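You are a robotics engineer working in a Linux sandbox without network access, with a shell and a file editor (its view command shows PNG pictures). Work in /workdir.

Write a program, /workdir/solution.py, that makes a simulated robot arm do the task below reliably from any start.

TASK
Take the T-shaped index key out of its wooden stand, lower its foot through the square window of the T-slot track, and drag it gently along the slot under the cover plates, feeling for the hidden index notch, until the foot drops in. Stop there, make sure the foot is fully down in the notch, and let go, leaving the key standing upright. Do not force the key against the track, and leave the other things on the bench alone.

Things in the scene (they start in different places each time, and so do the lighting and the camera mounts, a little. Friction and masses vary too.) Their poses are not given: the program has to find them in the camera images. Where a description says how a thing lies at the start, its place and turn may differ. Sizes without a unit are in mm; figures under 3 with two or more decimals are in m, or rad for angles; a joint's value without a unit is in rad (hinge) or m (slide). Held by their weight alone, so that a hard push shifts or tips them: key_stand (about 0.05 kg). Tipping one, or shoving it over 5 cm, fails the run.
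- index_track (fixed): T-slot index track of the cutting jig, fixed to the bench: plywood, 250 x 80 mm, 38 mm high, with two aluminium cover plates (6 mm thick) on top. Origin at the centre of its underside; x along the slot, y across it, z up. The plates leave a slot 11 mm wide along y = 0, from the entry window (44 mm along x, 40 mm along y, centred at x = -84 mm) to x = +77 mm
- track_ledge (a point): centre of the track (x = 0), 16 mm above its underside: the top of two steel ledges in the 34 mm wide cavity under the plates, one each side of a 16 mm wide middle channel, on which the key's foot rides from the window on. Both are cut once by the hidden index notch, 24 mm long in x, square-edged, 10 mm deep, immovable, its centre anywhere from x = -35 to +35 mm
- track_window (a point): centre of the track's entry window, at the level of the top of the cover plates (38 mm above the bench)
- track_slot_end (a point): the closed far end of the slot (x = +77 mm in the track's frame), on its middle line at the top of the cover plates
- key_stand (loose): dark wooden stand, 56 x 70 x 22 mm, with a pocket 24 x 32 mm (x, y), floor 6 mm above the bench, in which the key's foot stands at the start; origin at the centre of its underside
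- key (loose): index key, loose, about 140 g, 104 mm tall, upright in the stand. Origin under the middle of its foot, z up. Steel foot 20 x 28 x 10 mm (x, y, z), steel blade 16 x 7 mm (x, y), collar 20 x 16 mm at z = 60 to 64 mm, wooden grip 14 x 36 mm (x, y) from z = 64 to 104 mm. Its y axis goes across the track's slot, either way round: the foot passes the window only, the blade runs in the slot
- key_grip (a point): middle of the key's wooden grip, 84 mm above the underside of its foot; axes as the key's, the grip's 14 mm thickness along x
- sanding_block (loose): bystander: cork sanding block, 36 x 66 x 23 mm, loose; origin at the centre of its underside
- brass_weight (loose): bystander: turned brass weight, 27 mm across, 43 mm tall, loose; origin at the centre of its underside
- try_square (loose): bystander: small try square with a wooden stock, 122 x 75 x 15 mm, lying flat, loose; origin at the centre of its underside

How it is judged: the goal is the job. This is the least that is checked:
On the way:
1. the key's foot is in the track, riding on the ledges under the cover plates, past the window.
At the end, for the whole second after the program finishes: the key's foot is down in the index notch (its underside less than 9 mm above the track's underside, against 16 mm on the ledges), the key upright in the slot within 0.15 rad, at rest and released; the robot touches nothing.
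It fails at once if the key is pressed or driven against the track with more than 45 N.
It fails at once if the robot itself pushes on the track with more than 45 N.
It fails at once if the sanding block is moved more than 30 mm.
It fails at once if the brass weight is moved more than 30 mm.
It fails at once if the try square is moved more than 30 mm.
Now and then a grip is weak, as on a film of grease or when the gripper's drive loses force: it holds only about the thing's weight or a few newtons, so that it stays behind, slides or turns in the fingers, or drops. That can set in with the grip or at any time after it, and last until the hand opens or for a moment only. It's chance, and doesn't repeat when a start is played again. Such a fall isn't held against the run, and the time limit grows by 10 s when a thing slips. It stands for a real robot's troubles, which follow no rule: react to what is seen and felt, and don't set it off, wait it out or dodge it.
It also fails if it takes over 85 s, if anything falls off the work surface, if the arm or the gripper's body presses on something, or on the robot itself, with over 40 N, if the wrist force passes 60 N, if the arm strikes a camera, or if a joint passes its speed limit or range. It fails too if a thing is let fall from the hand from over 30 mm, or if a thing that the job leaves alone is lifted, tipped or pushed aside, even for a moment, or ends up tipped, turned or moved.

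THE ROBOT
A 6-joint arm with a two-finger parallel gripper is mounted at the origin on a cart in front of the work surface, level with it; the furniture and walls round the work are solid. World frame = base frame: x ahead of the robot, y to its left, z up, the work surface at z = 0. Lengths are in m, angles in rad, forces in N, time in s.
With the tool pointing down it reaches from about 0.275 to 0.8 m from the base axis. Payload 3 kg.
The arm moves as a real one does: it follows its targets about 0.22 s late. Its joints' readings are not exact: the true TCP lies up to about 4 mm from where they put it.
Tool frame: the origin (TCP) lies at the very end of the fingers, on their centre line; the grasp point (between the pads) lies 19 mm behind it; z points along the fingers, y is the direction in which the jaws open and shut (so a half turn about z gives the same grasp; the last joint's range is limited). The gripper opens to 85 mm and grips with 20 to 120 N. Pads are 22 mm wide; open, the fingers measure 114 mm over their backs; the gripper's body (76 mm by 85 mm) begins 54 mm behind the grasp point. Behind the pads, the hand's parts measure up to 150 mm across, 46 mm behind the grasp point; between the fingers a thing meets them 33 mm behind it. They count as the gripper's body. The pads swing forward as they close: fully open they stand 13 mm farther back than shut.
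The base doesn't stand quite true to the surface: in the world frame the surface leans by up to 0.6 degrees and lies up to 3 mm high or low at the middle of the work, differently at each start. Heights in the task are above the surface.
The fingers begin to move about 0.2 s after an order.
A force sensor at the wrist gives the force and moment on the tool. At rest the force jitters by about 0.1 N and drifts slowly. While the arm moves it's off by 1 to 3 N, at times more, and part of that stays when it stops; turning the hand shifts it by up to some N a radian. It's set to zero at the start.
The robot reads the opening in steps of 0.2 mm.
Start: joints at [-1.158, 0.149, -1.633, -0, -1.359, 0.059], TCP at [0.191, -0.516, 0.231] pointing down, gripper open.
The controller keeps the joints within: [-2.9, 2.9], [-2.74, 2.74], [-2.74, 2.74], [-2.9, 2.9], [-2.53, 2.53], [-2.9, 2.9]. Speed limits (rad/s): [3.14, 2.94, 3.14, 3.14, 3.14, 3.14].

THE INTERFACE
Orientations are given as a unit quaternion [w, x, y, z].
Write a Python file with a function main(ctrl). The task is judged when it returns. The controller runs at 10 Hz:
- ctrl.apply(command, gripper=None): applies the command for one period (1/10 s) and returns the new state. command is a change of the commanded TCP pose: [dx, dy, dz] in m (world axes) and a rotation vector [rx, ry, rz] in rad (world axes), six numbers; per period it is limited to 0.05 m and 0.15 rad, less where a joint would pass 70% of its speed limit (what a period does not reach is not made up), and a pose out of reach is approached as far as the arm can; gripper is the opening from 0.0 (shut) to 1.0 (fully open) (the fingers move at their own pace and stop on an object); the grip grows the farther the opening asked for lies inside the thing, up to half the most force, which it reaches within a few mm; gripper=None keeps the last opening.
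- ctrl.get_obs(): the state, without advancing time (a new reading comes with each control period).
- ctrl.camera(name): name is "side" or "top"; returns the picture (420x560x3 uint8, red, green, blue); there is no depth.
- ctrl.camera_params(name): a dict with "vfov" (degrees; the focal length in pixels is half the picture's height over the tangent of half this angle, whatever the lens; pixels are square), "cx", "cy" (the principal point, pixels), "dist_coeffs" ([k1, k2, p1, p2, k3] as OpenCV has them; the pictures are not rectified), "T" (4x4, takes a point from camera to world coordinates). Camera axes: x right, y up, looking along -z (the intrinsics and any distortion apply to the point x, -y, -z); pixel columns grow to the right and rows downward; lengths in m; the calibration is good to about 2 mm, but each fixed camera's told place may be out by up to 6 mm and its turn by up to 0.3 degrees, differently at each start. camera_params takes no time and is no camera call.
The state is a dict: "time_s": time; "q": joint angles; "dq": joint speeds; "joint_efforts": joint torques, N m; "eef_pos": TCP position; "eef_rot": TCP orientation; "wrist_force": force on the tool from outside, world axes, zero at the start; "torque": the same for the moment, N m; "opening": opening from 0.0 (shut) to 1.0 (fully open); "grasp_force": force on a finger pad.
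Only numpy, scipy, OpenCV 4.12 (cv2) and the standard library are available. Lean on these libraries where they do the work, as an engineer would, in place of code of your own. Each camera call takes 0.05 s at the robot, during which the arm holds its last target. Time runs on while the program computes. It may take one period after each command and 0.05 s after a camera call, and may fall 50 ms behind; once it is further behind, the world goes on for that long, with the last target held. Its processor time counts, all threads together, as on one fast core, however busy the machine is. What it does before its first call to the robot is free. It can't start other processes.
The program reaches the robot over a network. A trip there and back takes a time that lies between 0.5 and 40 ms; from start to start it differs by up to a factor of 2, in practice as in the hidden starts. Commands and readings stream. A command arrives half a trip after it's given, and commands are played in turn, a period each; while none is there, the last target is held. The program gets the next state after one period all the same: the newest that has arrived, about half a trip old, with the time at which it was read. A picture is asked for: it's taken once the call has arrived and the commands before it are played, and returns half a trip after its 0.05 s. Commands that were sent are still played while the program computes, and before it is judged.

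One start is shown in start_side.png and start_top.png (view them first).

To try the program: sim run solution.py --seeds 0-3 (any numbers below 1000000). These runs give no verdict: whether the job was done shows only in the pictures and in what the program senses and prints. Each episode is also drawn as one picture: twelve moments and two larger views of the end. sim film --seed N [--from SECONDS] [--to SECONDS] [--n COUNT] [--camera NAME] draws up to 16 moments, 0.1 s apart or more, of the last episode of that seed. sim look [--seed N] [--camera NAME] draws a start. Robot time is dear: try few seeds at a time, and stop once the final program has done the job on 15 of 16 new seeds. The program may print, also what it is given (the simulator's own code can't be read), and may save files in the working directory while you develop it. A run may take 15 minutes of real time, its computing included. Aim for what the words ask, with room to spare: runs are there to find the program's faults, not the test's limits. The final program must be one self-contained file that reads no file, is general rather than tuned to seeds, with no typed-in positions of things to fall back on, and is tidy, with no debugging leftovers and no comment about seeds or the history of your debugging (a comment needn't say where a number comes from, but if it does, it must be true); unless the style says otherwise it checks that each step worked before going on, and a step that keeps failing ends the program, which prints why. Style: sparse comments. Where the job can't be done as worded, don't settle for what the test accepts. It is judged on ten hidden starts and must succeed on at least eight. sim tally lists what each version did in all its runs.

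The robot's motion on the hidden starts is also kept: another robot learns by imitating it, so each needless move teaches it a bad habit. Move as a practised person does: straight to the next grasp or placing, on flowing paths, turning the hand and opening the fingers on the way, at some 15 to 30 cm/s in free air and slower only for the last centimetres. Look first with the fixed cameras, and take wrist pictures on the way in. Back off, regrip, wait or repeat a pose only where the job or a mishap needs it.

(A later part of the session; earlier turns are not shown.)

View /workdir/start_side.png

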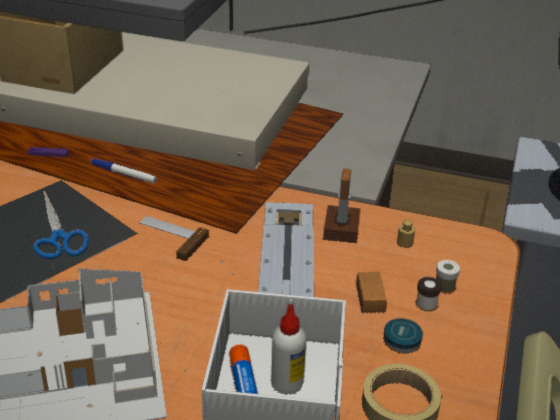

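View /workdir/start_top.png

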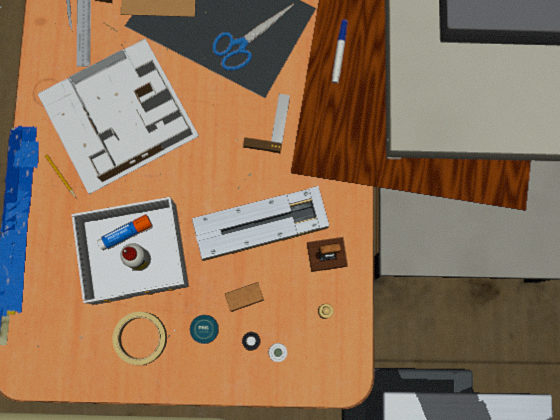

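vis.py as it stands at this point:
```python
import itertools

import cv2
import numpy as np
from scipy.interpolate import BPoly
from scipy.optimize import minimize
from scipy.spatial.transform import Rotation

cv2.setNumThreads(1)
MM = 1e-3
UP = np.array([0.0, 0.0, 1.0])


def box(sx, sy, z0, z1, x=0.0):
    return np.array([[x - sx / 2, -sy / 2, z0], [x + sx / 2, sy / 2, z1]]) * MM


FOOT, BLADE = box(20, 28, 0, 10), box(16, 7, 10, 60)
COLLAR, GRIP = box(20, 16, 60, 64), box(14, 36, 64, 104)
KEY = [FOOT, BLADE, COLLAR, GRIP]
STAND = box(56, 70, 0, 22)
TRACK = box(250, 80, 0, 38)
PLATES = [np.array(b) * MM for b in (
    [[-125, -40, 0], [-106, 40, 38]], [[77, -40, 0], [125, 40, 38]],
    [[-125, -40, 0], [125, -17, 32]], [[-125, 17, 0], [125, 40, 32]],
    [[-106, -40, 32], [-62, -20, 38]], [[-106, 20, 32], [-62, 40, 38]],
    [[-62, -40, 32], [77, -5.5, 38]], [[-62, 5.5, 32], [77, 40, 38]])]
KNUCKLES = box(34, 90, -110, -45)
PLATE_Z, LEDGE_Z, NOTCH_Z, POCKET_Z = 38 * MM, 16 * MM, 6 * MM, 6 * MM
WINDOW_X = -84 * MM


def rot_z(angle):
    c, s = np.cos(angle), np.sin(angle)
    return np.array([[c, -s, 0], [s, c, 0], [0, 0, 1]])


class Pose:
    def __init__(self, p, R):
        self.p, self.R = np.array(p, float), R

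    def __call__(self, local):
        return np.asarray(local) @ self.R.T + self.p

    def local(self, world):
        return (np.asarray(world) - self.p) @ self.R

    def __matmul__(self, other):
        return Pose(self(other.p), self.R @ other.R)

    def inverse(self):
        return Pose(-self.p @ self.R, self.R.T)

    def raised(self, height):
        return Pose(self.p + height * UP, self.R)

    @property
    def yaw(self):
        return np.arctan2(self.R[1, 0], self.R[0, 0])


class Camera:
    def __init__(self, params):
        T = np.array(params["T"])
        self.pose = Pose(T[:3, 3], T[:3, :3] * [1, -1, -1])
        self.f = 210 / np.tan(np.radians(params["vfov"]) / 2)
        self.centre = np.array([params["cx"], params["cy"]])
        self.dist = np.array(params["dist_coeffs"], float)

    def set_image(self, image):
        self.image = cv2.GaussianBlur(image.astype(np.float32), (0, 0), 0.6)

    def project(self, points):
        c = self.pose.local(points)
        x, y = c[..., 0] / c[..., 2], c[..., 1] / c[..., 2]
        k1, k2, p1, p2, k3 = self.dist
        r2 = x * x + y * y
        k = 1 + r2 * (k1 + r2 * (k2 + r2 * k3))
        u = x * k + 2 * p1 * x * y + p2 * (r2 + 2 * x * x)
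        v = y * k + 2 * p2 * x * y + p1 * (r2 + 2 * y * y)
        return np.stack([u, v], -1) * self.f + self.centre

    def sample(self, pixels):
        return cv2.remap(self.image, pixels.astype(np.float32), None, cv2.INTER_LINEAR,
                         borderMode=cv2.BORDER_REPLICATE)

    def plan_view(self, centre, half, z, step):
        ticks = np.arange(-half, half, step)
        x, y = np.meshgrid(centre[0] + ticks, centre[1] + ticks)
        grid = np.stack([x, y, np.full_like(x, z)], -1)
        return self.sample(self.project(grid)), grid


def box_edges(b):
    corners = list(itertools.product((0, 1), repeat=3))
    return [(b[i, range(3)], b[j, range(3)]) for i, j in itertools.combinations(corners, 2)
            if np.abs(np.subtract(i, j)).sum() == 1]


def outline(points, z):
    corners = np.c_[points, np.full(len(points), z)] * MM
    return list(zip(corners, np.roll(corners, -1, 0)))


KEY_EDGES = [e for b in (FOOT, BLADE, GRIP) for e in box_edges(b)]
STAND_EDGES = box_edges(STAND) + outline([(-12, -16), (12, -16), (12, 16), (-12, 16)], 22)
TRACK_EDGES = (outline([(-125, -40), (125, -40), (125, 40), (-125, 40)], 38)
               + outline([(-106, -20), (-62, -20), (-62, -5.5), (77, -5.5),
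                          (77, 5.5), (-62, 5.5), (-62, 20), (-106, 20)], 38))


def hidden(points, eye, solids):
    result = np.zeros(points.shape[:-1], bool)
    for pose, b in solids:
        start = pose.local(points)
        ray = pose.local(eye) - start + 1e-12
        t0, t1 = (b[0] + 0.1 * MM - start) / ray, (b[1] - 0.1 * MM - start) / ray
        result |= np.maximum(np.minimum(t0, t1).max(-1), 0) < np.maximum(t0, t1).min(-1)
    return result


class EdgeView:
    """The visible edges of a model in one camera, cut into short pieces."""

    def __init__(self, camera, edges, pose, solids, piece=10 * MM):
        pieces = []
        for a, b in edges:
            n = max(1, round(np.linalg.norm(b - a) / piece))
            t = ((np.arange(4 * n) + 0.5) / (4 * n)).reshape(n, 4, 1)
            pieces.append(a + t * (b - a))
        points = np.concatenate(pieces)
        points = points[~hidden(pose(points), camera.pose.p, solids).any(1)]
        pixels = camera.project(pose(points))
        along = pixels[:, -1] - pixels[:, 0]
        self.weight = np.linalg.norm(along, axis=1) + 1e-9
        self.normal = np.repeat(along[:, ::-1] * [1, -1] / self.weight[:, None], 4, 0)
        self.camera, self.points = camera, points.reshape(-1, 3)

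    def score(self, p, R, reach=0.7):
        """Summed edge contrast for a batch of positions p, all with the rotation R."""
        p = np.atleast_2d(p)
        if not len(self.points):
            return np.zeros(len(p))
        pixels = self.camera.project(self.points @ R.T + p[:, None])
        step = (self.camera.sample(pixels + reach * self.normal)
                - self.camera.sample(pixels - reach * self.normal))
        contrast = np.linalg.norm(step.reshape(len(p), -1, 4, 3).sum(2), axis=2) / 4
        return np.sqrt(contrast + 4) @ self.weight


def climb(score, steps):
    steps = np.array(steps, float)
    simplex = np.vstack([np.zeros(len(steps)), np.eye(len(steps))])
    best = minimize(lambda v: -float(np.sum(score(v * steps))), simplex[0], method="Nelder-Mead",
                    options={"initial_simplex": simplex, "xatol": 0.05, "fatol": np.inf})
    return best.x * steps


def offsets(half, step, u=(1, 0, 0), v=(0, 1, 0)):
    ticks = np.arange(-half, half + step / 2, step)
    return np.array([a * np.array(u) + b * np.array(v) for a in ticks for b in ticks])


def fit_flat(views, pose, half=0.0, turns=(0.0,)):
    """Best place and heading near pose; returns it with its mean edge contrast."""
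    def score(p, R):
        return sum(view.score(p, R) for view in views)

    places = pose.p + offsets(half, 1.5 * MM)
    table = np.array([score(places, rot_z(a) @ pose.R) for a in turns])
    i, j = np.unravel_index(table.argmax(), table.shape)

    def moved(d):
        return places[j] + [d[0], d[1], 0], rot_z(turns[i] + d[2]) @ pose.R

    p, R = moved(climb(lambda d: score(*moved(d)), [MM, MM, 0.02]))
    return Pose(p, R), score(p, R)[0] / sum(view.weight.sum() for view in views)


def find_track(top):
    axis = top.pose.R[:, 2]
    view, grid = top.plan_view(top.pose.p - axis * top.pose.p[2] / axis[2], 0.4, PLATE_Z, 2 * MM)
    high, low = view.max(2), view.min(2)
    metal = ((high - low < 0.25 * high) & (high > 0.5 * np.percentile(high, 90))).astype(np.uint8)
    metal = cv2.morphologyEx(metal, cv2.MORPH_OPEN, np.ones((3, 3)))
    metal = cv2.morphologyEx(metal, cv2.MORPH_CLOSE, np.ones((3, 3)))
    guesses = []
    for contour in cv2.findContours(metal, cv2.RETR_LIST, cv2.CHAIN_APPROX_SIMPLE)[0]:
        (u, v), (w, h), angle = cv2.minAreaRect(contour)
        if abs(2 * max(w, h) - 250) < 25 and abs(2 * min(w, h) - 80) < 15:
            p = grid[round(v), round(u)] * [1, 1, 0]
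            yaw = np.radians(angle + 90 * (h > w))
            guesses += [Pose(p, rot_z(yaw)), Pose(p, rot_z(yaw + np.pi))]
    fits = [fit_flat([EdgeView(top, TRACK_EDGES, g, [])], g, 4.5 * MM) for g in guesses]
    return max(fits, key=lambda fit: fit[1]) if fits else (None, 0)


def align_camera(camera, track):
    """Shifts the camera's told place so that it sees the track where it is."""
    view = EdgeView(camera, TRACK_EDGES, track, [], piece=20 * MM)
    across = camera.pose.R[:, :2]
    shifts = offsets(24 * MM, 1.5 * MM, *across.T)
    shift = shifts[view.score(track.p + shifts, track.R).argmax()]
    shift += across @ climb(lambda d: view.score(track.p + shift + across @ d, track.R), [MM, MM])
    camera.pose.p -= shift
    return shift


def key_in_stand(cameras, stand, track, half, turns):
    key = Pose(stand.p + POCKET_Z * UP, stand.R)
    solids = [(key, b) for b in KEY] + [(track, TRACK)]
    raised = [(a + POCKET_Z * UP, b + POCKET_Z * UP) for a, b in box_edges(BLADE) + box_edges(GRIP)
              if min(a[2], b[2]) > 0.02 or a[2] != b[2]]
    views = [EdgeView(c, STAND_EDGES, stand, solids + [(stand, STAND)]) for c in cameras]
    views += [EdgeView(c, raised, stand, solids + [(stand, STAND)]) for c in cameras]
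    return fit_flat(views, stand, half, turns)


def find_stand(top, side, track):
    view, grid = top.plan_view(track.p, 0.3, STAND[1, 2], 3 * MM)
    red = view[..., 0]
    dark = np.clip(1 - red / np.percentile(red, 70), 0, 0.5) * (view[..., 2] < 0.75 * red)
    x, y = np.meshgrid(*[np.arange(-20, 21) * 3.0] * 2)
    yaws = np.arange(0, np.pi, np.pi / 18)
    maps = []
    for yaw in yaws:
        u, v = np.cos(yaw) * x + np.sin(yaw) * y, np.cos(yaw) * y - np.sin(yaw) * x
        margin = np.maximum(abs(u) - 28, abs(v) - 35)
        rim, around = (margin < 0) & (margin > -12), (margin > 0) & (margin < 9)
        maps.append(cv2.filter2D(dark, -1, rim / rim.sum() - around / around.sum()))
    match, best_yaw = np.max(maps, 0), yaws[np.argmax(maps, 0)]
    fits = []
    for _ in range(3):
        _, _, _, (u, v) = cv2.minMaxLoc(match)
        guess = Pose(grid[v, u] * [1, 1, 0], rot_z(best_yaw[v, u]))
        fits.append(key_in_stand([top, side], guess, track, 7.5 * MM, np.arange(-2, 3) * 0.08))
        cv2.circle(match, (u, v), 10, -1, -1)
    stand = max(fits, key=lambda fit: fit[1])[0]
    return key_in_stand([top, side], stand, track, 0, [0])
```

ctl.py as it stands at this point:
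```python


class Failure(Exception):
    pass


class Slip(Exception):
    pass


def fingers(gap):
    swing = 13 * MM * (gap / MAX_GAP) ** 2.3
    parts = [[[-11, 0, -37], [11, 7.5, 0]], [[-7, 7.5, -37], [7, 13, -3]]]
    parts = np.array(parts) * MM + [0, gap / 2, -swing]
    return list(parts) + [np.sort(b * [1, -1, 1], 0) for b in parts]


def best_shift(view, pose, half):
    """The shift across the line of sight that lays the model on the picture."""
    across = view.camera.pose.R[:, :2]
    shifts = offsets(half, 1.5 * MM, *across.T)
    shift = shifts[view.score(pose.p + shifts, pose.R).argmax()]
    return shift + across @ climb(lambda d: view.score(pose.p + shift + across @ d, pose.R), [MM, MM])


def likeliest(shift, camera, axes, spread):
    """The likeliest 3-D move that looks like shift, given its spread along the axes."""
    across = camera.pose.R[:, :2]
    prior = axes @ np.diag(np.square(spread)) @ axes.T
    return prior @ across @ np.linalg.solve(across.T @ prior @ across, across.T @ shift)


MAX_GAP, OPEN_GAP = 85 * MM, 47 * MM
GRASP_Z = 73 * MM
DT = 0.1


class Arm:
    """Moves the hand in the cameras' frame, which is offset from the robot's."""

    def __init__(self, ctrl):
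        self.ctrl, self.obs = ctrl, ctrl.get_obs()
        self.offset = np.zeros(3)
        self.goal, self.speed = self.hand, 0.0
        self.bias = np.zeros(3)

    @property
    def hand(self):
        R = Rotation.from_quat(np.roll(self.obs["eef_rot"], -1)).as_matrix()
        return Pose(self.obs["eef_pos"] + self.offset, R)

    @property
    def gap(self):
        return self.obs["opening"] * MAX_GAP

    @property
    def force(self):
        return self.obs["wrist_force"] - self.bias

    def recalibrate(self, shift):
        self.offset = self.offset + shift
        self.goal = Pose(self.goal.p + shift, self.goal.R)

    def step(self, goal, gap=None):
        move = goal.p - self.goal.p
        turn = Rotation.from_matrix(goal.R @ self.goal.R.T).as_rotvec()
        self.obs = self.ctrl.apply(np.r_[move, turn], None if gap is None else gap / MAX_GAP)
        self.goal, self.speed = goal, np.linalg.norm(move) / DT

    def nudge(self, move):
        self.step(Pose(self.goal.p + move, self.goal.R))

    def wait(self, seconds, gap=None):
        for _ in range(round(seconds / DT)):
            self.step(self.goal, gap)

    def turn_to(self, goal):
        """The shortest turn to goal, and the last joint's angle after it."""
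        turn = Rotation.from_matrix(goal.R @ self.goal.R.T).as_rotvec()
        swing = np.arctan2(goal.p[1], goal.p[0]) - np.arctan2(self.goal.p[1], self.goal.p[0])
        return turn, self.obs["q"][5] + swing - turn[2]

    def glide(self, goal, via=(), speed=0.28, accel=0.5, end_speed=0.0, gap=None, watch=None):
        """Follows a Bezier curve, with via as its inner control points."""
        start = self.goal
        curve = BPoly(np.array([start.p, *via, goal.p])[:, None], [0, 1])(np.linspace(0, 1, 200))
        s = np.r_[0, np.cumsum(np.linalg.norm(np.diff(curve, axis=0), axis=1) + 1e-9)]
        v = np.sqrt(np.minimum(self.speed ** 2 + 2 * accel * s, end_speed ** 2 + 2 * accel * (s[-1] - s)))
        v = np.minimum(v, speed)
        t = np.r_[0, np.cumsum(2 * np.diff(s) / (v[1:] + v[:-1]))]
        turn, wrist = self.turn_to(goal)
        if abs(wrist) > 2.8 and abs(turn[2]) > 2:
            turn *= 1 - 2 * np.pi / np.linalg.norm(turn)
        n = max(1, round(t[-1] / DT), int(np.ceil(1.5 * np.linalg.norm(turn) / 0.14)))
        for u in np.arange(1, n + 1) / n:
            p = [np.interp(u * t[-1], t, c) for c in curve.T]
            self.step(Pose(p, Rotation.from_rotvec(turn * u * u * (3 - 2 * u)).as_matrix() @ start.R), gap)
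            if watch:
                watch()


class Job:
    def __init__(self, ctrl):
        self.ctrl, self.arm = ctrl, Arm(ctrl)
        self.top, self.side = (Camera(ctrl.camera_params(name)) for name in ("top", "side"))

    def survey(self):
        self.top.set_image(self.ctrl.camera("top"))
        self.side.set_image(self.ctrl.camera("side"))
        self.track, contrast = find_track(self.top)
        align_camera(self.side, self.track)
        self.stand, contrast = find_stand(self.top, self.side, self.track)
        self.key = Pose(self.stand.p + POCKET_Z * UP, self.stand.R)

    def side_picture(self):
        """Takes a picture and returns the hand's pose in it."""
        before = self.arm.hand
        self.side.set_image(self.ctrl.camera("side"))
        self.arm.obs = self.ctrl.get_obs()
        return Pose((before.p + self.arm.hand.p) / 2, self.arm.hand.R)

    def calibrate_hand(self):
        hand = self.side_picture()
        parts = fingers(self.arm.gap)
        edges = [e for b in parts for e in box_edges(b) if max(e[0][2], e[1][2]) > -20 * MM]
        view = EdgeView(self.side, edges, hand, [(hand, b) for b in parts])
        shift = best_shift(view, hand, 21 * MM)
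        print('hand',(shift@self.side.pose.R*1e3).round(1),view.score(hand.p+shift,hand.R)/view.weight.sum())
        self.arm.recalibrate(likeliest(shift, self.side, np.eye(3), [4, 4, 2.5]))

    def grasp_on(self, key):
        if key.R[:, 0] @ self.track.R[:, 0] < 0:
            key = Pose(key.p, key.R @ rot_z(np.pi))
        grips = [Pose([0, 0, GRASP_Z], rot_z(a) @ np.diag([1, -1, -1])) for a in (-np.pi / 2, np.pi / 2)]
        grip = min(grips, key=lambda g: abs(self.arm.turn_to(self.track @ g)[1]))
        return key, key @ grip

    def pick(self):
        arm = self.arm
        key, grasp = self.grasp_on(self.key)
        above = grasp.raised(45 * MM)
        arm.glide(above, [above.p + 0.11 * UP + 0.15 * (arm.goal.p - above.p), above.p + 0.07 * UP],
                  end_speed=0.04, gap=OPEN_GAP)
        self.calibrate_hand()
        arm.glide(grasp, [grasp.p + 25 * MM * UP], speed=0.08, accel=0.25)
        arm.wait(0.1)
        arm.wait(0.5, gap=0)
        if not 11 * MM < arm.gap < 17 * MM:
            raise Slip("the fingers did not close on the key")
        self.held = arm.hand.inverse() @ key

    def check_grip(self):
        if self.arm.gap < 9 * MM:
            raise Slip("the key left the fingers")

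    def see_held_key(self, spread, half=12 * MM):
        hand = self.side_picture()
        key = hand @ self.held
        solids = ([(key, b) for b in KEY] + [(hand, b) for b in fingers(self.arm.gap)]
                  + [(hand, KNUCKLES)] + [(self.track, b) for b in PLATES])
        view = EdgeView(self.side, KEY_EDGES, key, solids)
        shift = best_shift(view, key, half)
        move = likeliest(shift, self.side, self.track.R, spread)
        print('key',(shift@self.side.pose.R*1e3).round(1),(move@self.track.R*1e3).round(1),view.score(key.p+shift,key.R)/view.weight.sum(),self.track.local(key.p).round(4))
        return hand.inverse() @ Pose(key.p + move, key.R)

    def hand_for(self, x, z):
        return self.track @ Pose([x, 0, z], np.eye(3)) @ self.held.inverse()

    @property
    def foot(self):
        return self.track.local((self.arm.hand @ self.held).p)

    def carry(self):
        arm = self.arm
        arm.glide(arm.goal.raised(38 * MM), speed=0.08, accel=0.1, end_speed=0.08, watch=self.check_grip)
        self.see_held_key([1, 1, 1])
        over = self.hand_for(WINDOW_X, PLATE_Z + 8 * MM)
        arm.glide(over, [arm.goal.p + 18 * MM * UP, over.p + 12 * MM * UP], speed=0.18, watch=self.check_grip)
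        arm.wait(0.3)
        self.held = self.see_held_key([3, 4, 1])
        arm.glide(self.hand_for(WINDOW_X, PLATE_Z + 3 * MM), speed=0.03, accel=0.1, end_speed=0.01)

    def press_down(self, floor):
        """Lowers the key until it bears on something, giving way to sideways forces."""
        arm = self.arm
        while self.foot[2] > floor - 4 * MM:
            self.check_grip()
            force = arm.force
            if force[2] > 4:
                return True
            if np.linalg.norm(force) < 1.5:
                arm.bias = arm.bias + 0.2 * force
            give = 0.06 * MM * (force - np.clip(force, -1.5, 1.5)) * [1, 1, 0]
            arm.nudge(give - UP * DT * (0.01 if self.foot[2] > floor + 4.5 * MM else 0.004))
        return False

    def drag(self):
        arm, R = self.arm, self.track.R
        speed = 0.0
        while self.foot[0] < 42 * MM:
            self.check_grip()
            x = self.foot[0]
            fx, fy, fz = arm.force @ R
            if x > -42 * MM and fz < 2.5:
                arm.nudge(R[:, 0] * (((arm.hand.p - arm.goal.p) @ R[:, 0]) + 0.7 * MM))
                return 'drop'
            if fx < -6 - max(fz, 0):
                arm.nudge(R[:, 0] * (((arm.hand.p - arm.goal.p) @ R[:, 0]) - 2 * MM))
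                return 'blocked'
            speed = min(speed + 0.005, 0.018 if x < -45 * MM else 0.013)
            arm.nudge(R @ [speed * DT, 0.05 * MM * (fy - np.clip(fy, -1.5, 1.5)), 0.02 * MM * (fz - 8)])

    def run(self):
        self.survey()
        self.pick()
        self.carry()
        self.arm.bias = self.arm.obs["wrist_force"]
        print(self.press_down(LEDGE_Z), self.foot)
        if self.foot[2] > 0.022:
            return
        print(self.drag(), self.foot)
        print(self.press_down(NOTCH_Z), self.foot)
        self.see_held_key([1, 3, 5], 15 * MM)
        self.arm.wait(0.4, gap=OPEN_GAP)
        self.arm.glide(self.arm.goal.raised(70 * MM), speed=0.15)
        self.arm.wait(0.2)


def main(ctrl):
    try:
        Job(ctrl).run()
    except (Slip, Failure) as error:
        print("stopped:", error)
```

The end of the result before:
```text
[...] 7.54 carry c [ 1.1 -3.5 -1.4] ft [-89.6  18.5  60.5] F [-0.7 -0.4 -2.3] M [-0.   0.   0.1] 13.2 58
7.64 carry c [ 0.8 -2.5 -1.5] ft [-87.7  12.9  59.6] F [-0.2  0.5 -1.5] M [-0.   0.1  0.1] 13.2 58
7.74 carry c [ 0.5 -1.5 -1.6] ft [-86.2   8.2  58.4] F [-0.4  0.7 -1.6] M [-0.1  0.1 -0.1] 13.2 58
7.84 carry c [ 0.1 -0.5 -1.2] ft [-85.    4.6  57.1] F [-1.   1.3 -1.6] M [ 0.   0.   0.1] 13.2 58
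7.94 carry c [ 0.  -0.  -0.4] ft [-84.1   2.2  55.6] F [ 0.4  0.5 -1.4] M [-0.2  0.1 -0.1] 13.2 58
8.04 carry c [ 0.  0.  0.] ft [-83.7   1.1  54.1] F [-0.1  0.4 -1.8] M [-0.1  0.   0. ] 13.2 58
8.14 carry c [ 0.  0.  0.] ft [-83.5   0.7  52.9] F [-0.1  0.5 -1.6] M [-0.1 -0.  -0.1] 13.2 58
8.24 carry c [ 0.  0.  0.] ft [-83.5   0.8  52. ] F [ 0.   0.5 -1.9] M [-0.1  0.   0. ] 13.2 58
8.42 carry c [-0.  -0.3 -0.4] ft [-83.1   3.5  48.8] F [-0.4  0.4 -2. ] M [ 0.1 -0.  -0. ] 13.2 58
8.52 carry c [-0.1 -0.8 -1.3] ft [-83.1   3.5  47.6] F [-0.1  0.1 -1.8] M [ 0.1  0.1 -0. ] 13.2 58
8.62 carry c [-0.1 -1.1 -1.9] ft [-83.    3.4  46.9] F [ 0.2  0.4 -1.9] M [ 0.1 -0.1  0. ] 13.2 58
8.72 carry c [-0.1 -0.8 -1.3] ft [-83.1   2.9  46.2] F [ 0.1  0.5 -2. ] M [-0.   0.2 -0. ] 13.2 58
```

```bash
cd /workdir; python3 - <<'E'
s=open('vis.py').read()
s=s.replace('''    def sample(self, pixels):
        return cv2.remap(self.image, pixels.astype(np.float32), None, cv2.INTER_LINEAR,
                         borderMode=cv2.BORDER_REPLICATE)
''','''    def keep_background(self, key):
        """Keeps the present picture, with the key painted out."""
        mask = np.zeros(self.image.shape[:2], np.uint8)
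        for b in KEY:
            corners = self.project(key(list(itertools.product(*b.T))))
            cv2.fillConvexPoly(mask, cv2.convexHull(corners.round().astype(np.int32)), 1)
        mask = cv2.dilate(mask, np.ones((5, 5)))
        self.background = np.float32(cv2.inpaint(np.uint8(self.image), mask, 3, cv2.INPAINT_TELEA))
''')
s=s.replace("self.sample(self.project(grid))","sample(self.image, self.project(grid))")
s=s.replace("def box_edges(b):",'''def sample(image, pixels):
    return cv2.remap(image, np.float32(pixels), None, cv2.INTER_LINEAR, borderMode=cv2.BORDER_REPLICATE)


def box_edges(b):''')
i=s.index("    def score(self, p, R, reach");j=s.index("def climb")
s=s[:i]+'''    def steps(self, image, pixels):
        step = sample(image, pixels + 0.7 * self.normal) - sample(image, pixels - 0.7 * self.normal)
        return (step[:, 0::4] + step[:, 1::4] + step[:, 2::4] + step[:, 3::4]) / 4

    def score(self, p, R):
        """Summed edge contrast for a batch of positions p, all with the rotation R."""
        pixels = self.camera.project(self.points @ R.T + np.atleast_2d(p)[:, None])
        return np.sqrt(np.linalg.norm(self.steps(self.camera.image, pixels), axis=2) + 4) @ self.weight


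class KeyView(EdgeView):
    """Scores the key from 0 to 1 by edges that the background lacks and by its materials."""

    def __init__(self, camera, key, solids):
        solids = solids + [(key, b) for b in KEY]
        super().__init__(camera, KEY_EDGES, key, solids, piece=8 * MM)
        self.patches = [p[~hidden(key(p), camera.pose.p, solids)] for p in (WOOD_SPOTS, STEEL_SPOTS)]

    def score(self, p, R):
        camera, p = self.camera, np.atleast_2d(p)[:, None]
        if len(self.weight) < 4:
            return np.zeros(len(p))
        pixels = camera.project(self.points @ R.T + p)
        now, before = self.steps(camera.image, pixels), self.steps(camera.background, pixels)
        shade = np.clip((now * before).sum(2) / ((before * before).sum(2) + 25), 0, 1)
        new = np.linalg.norm(now - shade[..., None] * before, axis=2)
        score = new ** 2 / (new ** 2 + 144) @ self.weight / self.weight.sum()
        for spots, warm in zip(self.patches, (1, 0)):
            if len(spots):
                colour = sample(camera.image, camera.project(spots @ R.T + p))
                warmth = (colour[..., 0] - colour[..., 2]) / (colour.sum(2) + 10)
                score *= 1 - 0.8 * abs(np.clip((warmth - 0.08) / 0.14, 0, 1) - warm).mean(1)
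        return score


'''+s[j:]
s=s.replace("KEY_EDGES = [e for b in (FOOT, BLADE, GRIP) for e in box_edges(b)]\n",'''def face_spots(b, step=4 * MM):
    ticks = [np.linspace(lo + 1.5 * MM, hi - 1.5 * MM, round((hi - lo) / step)) for lo, hi in b.T]
    return np.array([p for i in range(3) for p in itertools.product(*ticks[:i], b[:, i], *ticks[i + 1:])])


KEY_EDGES = [e for b in (FOOT, BLADE, GRIP) for e in box_edges(b)]
WOOD_SPOTS = face_spots(GRIP)
STEEL_SPOTS = np.vstack([face_spots(b) for b in (FOOT, BLADE, COLLAR)])
''')
open('vis.py','w').write(s)
E
cat vis.py ctl.py > lib.py; cat > s3.py <<'E'
from lib import *
import pickle,glob,time
np.set_printoptions(precision=2,suppress=True,linewidth=170)
rows=[]
for f in sorted(glob.glob('data/r*.pkl')):
    r=pickle.load(open(f,'rb'));tr=Pose(*r['track']);st=Pose(*r['stand'])
    sh=[s for s in r['shots'] if s[0]=='side']
    side=Camera(r['cp']['side']);side.set_image(sh[0][1]);align_camera(side,tr);side.keep_background(st.raised(POCKET_Z))
    ims=[]
    for k,(n,im,o,i) in enumerate(sh[2:]+[(0,r['end'],r['log'][-1][2],sh[-1][3])]):
        side.set_image(im)
        H=Pose(o['eef_pos']+r['offset'],Rotation.from_quat(o['eef_rot'],scalar_first=True).as_matrix())
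        key=Pose(tr(r['log'][i][3]),H.R@(rot_z(-np.pi/2)@np.diag([1,-1,-1])).T)
        t=time.process_time()
        v=KeyView(side,key,[(H,b) for b in fingers(o['opening']*.085)+[KNUCKLES]]+[(tr,b) for b in PLATES])
        A=side.pose.R[:,:2];S=offsets(.024,.001,*A.T);sc=v.score(key.p+S,key.R);b=sc.argmax()
        far=np.linalg.norm(S-S[b],axis=1)>.005
        print(f,k,S[b]@A*1e3,sc[b].round(2),'2nd',sc[far].max().round(2),S[far][sc[far].argmax()]@A*1e3,round(time.process_time()-t,2))
E
python3 s3.py
```

```text
data/r218114600.pkl 0 [2. 3.] 0.51 2nd 0.37 [ 2. -7.] 0.13
data/r218114600.pkl 1 [-1.  0.] 0.56 2nd 0.34 [-1.  5.] 0.13
data/r218114600.pkl 2 [-1.  1.] 0.39 2nd 0.33 [23. -1.] 0.08
data/r218114600.pkl 3 [-1.  7.] 0.4 2nd 0.33 [-3.  2.] 0.12
data/r218115234.pkl 0 [-1.  2.] 0.56 2nd 0.48 [-1. -3.] 0.11
data/r218115234.pkl 1 [-2. -2.] 0.46 2nd 0.37 [-2.  3.] 0.12
data/r218115234.pkl 2 [-2. -4.] 0.37 2nd 0.35 [ -2. -11.] 0.08
data/r218115234.pkl 3 [-2.  0.] 0.49 2nd 0.43 [-2. -6.] 0.11
data/r218117185.pkl 0 [0. 3.] 0.58 2nd 0.46 [ 1. -2.] 0.1
data/r218117185.pkl 1 [-2.  0.] 0.48 2nd 0.38 [-1. -5.] 0.1
data/r218117185.pkl 2 [-2. -2.] 0.42 2nd 0.32 [1. 2.] 0.06
data/r218117185.pkl 3 [0. 1.] 0.46 2nd 0.39 [ 0. -6.] 0.09
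data/r218117284.pkl 0 [0. 2.] 0.53 2nd 0.49 [ 0. -3.] 0.1
data/r218117284.pkl 1 [ 1. -1.] 0.51 2nd 0.41 [0. 4.] 0.1
data/r218117284.pkl 2 [24.  0.] 0.32 2nd 0.27 [24. -5.] 0.08
data/r218117284.pkl 3 [-1.  2.] 0.37 2nd 0.27 [-1. -3.] 0.11
```

```bash
cd /workdir; python3 - <<'E'
s=open('vis.py').read()
s=s.replace('''        self.patches = [''','''        self.weight *= np.where(self.points[0::4, 2] == self.points[1::4, 2], 2, 1)
        self.patches = [''')
open('vis.py','w').write(s)
s=open('ctl.py').read()
s=s[:s.index("class Job:")]
s=s.replace('''def best_shift(view, pose, half):
    """The shift across the line of sight that lays the model on the picture."""
    across = view.camera.pose.R[:, :2]
    shifts = offsets(half, 1.5 * MM, *across.T)
    shift = shifts[view.score(pose.p + shifts, pose.R).argmax()]
''','''def best_shift(view, pose, wide, tall, inertia=0.0):
    """The shift across the line of sight that lays the model on the picture."""
    across = view.camera.pose.R[:, :2]
    shifts = offsets(wide, tall) @ view.camera.pose.R.T
    doubt = inertia * np.clip(np.linalg.norm(shifts, axis=1) / (4 * MM) - 1, 0, 1)
    shift = shifts[(view.score(pose.p + shifts, pose.R) * (1 - doubt)).argmax()]
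''')
s+='''class Job:
    def __init__(self, ctrl):
        self.ctrl, self.arm = ctrl, Arm(ctrl)
        self.top, self.side = (Camera(ctrl.camera_params(name)) for name in ("top", "side"))
        self.held = None
        self.calibrated = False

    def survey(self):
        for _ in range(3):
            self.top.set_image(self.ctrl.camera("top"))
            self.side.set_image(self.ctrl.camera("side"))
            self.track, contrast = find_track(self.top)
            if contrast < 7:
                continue
            align_camera(self.side, self.track)
            self.stand, contrast = find_stand(self.top, self.side, self.track)
            print('stand',contrast)
            if contrast > 4.8:
                self.key = self.stand.raised(POCKET_Z)
                self.top.keep_background(self.key)
                self.side.keep_background(self.key)
                return
        raise Failure("cannot find the track and the key in the pictures")

    def side_picture(self):
        """Takes a picture and returns the hand's pose in it."""
        before = self.arm.hand
        self.side.set_image(self.ctrl.camera("side"))
        self.arm.obs = self.ctrl.get_obs()
        return Pose((before.p + self.arm.hand.p) / 2, self.arm.hand.R)

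    def solids(self, hand):
        return ([(hand, b) for b in fingers(self.arm.gap) + [KNUCKLES]]
                + [(self.track, b) for b in PLATES] + [(self.stand, b) for b in STAND_WALLS])

    def calibrate_hand(self):
        hand = self.side_picture()
        parts = fingers(self.arm.gap)
        edges = [e for b in parts for e in box_edges(b) if max(e[0][2], e[1][2]) > -20 * MM]
        view = EdgeView(self.side, edges, hand, [(hand, b) for b in parts])
        shift = best_shift(view, hand, 21 * MM, 18 * MM)
        print('hand',(shift@self.side.pose.R*1e3).round(1),view.score(hand.p+shift,hand.R)/view.weight.sum())
        self.arm.recalibrate(likeliest(shift, self.side, np.eye(3), [4, 4, 2.5]))
        self.calibrated = True

    def measure_held_key(self, wide):
        """Updates the key's pose in the hand; returns how far it has slid down."""
        hand = self.side_picture()
        key = hand @ self.held
        view = KeyView(self.side, key, self.solids(hand))
        shift = best_shift(view, key, wide, 24 * MM, inertia=0.1)
        slid = abs(shift @ self.side.pose.R[:, 1]) > 5 * MM
        move = likeliest(shift, self.side, key.R, [3, 4, 30 if slid else 1])
        score = view.score(key.p + shift, key.R)[0]
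        print('key',(shift@self.side.pose.R*1e3).round(1),(move@key.R*1e3).round(1),round(score,2),self.track.local(key.p).round(4))
        return hand.inverse() @ Pose(key.p + move, key.R), -move[2], score

    @property
    def foot(self):
        return self.track.local((self.arm.hand @ self.held).p)

    def hand_for(self, x, y, z):
        return self.track @ Pose([x, y, z], np.eye(3)) @ self.held.inverse()

    def in_track(self, p):
        x, y, z = self.track.local(p)
        return abs(y) < 8 * MM and -100 * MM < x < 75 * MM and z < 24 * MM

    def check_grip(self):
        if self.arm.gap < 9 * MM:
            raise Slip("the key left the fingers")

    def pick(self):
        arm, key = self.arm, self.key
        if key.R[:, 0] @ self.track.R[:, 0] < 0:
            key = Pose(key.p, key.R @ rot_z(np.pi))
        grips = [Pose([0, 0, GRASP_Z], rot_z(a) @ np.diag([1, -1, -1])) for a in (-np.pi / 2, np.pi / 2)]
        grasp = key @ min(grips, key=lambda g: abs(arm.turn_to(self.track @ g)[1]))
        if np.linalg.norm((grasp.p - arm.goal.p)[:2]) > 15 * MM:
            above = grasp.raised(45 * MM)
            arm.glide(above, [above.p + 0.11 * UP + 0.15 * (arm.goal.p - above.p), above.p + 0.07 * UP],
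                      end_speed=0.04, gap=OPEN_GAP)
        if not self.calibrated:
            self.calibrate_hand()
        arm.glide(grasp, [grasp.p + UP * (arm.goal.p - grasp.p)[2] / 2], speed=0.08, accel=0.25)
        arm.wait(0.1)
        arm.wait(0.2, gap=0)
        self.held = arm.hand.inverse() @ key
        for _ in range(10):
            arm.nudge(0.5 * MM * UP)
            if arm.obs["grasp_force"] > 10 or arm.gap < 17 * MM:
                break
        arm.nudge(0.5 * MM * UP)
        self.held = arm.hand.inverse() @ key
        if not 11 * MM < arm.gap < 17 * MM:
            raise Slip("the fingers did not close on the key")

    def carry(self):
        arm = self.arm
        arm.glide(arm.goal.raised(36 * MM), speed=0.07, accel=0.07, end_speed=0.07, watch=self.check_grip)
        held, slid, score = self.measure_held_key(6 * MM)
        if slid > 5 * MM:
            self.held = held
        if slid > 10 * MM:
            raise Slip("the key stayed behind")
        over = self.hand_for(ENTRY_X, 0, PLATE_Z + 8 * MM)
        arm.glide(over, [np.r_[arm.goal.p[:2], over.p[2] + 8 * MM], over.p + 8 * MM * UP],
                  speed=0.18, watch=self.check_grip)

    def line_up(self, y):
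        self.arm.wait(0.2)
        self.held, slid, score = self.measure_held_key(12 * MM)
        self.arm.glide(self.hand_for(ENTRY_X, y, PLATE_Z + 4 * MM), speed=0.03, accel=0.1, end_speed=0.01)

    def felt(self):
        """The contact force in the track's axes; re-zeroes the sensor while there is none."""
        force = self.arm.force
        if np.linalg.norm(force) < 1.2:
            self.arm.bias = self.arm.bias + 0.15 * force
        return force @ self.track.R

    def enter(self):
        arm = self.arm
        arm.bias = arm.obs["wrist_force"]
        while (arm.goal @ self.held).p[2] > HOVER_Z:
            self.check_grip()
            if self.felt()[2] > 4:
                return False
            arm.nudge(self.track.R @ [0.003, 0, -0.011] * DT)
        return True

    def slide(self):
        """Lands the foot on the ledges while moving, and drags it until it drops or is stopped."""
        arm = self.arm
        speed, riding = 0.003, False
        while True:
            self.check_grip()
            x, _, z = self.foot
            fx, fy, fz = arm.force @ self.track.R
            riding |= fz > 0.7 * PRESS
            if z < LEDGE_Z - 5 * MM:
                raise Slip("the key slid up in the fingers")
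            if x > NOTCH_REACH:
                return False
            if x > -NOTCH_REACH and riding and fz < 0.4 * PRESS:
                return True
            if fx < -5 - 0.5 * fz:
                arm.nudge(-3 * MM * self.track.R[:, 0])
                return x > -NOTCH_REACH
            speed = min(speed + 0.005, 0.016 if x < -NOTCH_REACH - 5 * MM else 0.01)
            sideways = 0.05 * MM * (fy - np.clip(fy, -1.5, 1.5))
            arm.nudge(self.track.R @ [speed * DT, sideways, (0.025 if riding else 0.04) * MM * (fz - PRESS)])

    def lower(self, floor):
        """Lowers the key until it bears on something, giving way to sideways forces."""
        arm, speed = self.arm, 0.002
        while self.foot[2] > floor - 4 * MM:
            self.check_grip()
            force = self.felt()
            if force[2] > 4 + 0.5 * np.linalg.norm(force[:2]):
                break
            speed = min(speed + 0.001, 0.008 if self.foot[2] > floor + 4 * MM else 0.004)
            give = 0.06 * MM * (force - np.clip(force, -1.5, 1.5)) * [1, 1, 0]
            arm.nudge(self.track.R @ give - speed * DT * UP)

    def let_go(self):
        self.key = self.arm.hand @ self.held
        self.arm.step(self.arm.goal.raised(1 * MM), gap=OPEN_GAP)
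        self.arm.wait(0.3)

    def run(self):
        self.survey()
        self.pick()
        self.carry()
        self.line_up(0)
        print(self.enter(), self.foot)
        print(self.slide(), self.foot)
        self.lower(NOTCH_Z)
        print(self.foot)
        self.let_go()
        self.arm.glide(self.arm.goal.raised(70 * MM), speed=0.15)
        self.arm.wait(0.2)


def main(ctrl):
    try:
        Job(ctrl).run()
    except (Slip, Failure) as error:
        print("stopped:", error)
'''
s=s.replace("DT = 0.1\n","DT = 0.1\nENTRY_X, HOVER_Z, NOTCH_REACH = -88 * MM, 19.5 * MM, 43 * MM\nPRESS = 6.0\n")
open('ctl.py','w').write(s)
s=open('vis.py').read()
i=s.index("def offsets");j=s.index("def fit_flat")
s=s[:i]+'''def offsets(half_x, half_y, step=1.5 * MM):
    nx, ny = round(half_x / step), round(half_y / step)
    return np.mgrid[-nx:nx + 1, -ny:ny + 1, 0:1].reshape(3, -1).T * step


'''+s[j:]
s=s.replace("offsets(half, 1.5 * MM)","offsets(half, half)").replace("offsets(24 * MM, 1.5 * MM, *across.T)","offsets(27 * MM, 27 * MM) @ camera.pose.R.T")
s=s.replace("KNUCKLES =","STAND_WALLS = [box(16, 70, 0, 22, x) for x in (-20, 20)] + [box(56, 19, 0, 22) + [0, y * MM, 0] for y in (-25.5, 25.5)]\nKNUCKLES =")
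open('vis.py','w').write(s)
E
cat vis.py ctl.py rec.py > dev.py; sim run dev.py --seeds 1-6
```

```text
seed 1: ran (18.7 s, 0.22 s of it while the program computed)
  peaks (forces smoothed over 0.04 s; joint_speed as a share of its limit): {'wrist_N': 9.28, 'joint_speed': 0.45}
  printed:
    data/r218415192.pkl
    0.4 stand 6.511016310400297
    3.9 hand [ 1.5 -0.6  0. ] [6.70640387]
    6.3 key [2.2 0.2 0. ] [ 2.1  0.7 -0.1] 0.47 [-0.1671  0.0008  0.0308]
    7.9 key [4.2 2.9 0. ] [ 4.1  4.3 -0.7] 0.5 [-0.088   0.0007  0.0519]
    10.4 True [-0.0829201  -0.00026801  0.02202795]
    14.1 True [-0.03327569  0.0001042   0.01454792]
    15.9 [-0.03073695 -0.00053539  0.00552419]
seed 2: ran (20.81 s, 0.2 s of it while the program computed)
  peaks (forces smoothed over 0.04 s; joint_speed as a share of its limit): {'wrist_N': 8.08, 'joint_speed': 0.37}
  printed:
    data/r218418593.pkl
    0.3 stand 7.041311869378881
    4.0 hand [-5.6 -6.3 -0. ] [7.50082415]
    6.5 key [-0.6  1.2 -0. ] [-0.3  1.9 -0.2] 0.57 [-0.1113 -0.0796  0.0304]
    8.4 key [-5.5  0.1 -0. ] [ 2.6 -4.9 -0.1] 0.43 [-0.0864 -0.0016  0.0502]
    10.9 True [-0.08258912 -0.00020604  0.02189506]
    16.2 True [-1.81334407e-02 -9.89765089e-05  1.56003068e-02]
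    18.0 [-0.01507984 -0.00065564  0.0066453 ]
seed 3: ran (7.69 s, 0.22 s of it while the program computed)
  peaks (forces smoothed over 0.04 s; joint_speed as a share of its limit): {'wrist_N': 6.3, 'joint_speed': 0.26}
  printed:
    data/r218413488.pkl
    0.3 stand 7.633221107282994
    3.8 hand [  1.3 -10.1  -0. ] [7.37690584]
    6.3 key [-0.6 17.5  0. ] [ -0.3  -0.3 -20.9] 0.39 [-0.1076  0.0752  0.0306]
    6.3 stopped: the key stayed behind
seed 4: ran (19.99 s, 0.21 s of it while the program computed)
  peaks (forces smoothed over 0.04 s; joint_speed as a share of its limit): {'wrist_N': 8.14, 'joint_speed': 0.38}
  printed:
    data/r218417380.pkl
    0.3 stand 6.665470962190751
    3.9 hand [ 3.6 -0.  -0. ] [5.68176993]
    6.3 key [ 0.  -0.7 -0. ] [-0.1 -1.1  0.1] 0.41 [-0.1654 -0.0032  0.0294]
    8.0 key [-2.6 -1.4 -0. ] [-1.4 -3.   0.3] 0.42 [-0.0892 -0.0001  0.0519]
    10.5 True [-8.24951852e-02 -2.33493850e-06  2.20483771e-02]
    15.4 True [-0.02113277 -0.0001108   0.01567118]
    17.2 [-0.01900735 -0.00076545  0.00627747]
seed 5: ran (20.66 s, 0.21 s of it while the program computed)
  peaks (forces smoothed over 0.04 s; joint_speed as a share of its limit): {'wrist_N': 6.83, 'joint_speed': 0.41}
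  printed:
    data/r218429946.pkl
    0.3 stand 7.213740493332095
    3.8 hand [-0.1 -5.1  0. ] [8.05750201]
    6.3 key [ 1.8  0.6 -0. ] [ 2.1  0.2 -0.2] 0.47 [-0.1527  0.0705  0.031 ]
    8.1 key [3.8 0.6 0. ] [-0.1  4.  -0.1] 0.47 [-0.0868  0.0002  0.0512]
    10.6 True [-0.08294915 -0.00049476  0.02203302]
    16.2 True [-1.44089183e-02 -8.37578255e-05  1.65921829e-02]
    17.9 [-0.01173956 -0.00055138  0.00726977]
seed 6: ran (22.78 s, 0.2 s of it while the program computed)
  peaks (forces smoothed over 0.04 s; joint_speed as a share of its limit): {'wrist_N': 6.97, 'joint_speed': 0.42}
  printed:
    data/r218433184.pkl
    0.3 stand 6.853227232551229
    3.9 hand [-0.6 -3.3 -0. ] [7.97147723]
    6.4 key [-0.5 -0.7  0. ] [ 0.4 -1.1  0.1] 0.54 [-0.1197  0.0765  0.0305]
    8.2 key [-2.5 -1.9  0. ] [-2.5 -2.7  0.4] 0.56 [-0.086   0.0001  0.0515]
    10.7 True [-8.24662711e-02 -2.20215597e-05  2.19537396e-02]
    18.2 True [0.00420994 0.00019103 0.01576866]
    20.0 [ 0.0063094  -0.00061912  0.00653674]
seed 1 drawn, picture: /workdir/pics/film_24_1.png
seed 2 drawn, picture: /workdir/pics/film_24_2.png
seed 3 drawn, picture: /workdir/pics/film_24_3.png
seed 4 drawn, picture: /workdir/pics/film_24_4.png
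seed 5 drawn, picture: /workdir/pics/film_24_5.png
seed 6 drawn, picture: /workdir/pics/film_24_6.png
6 run
```

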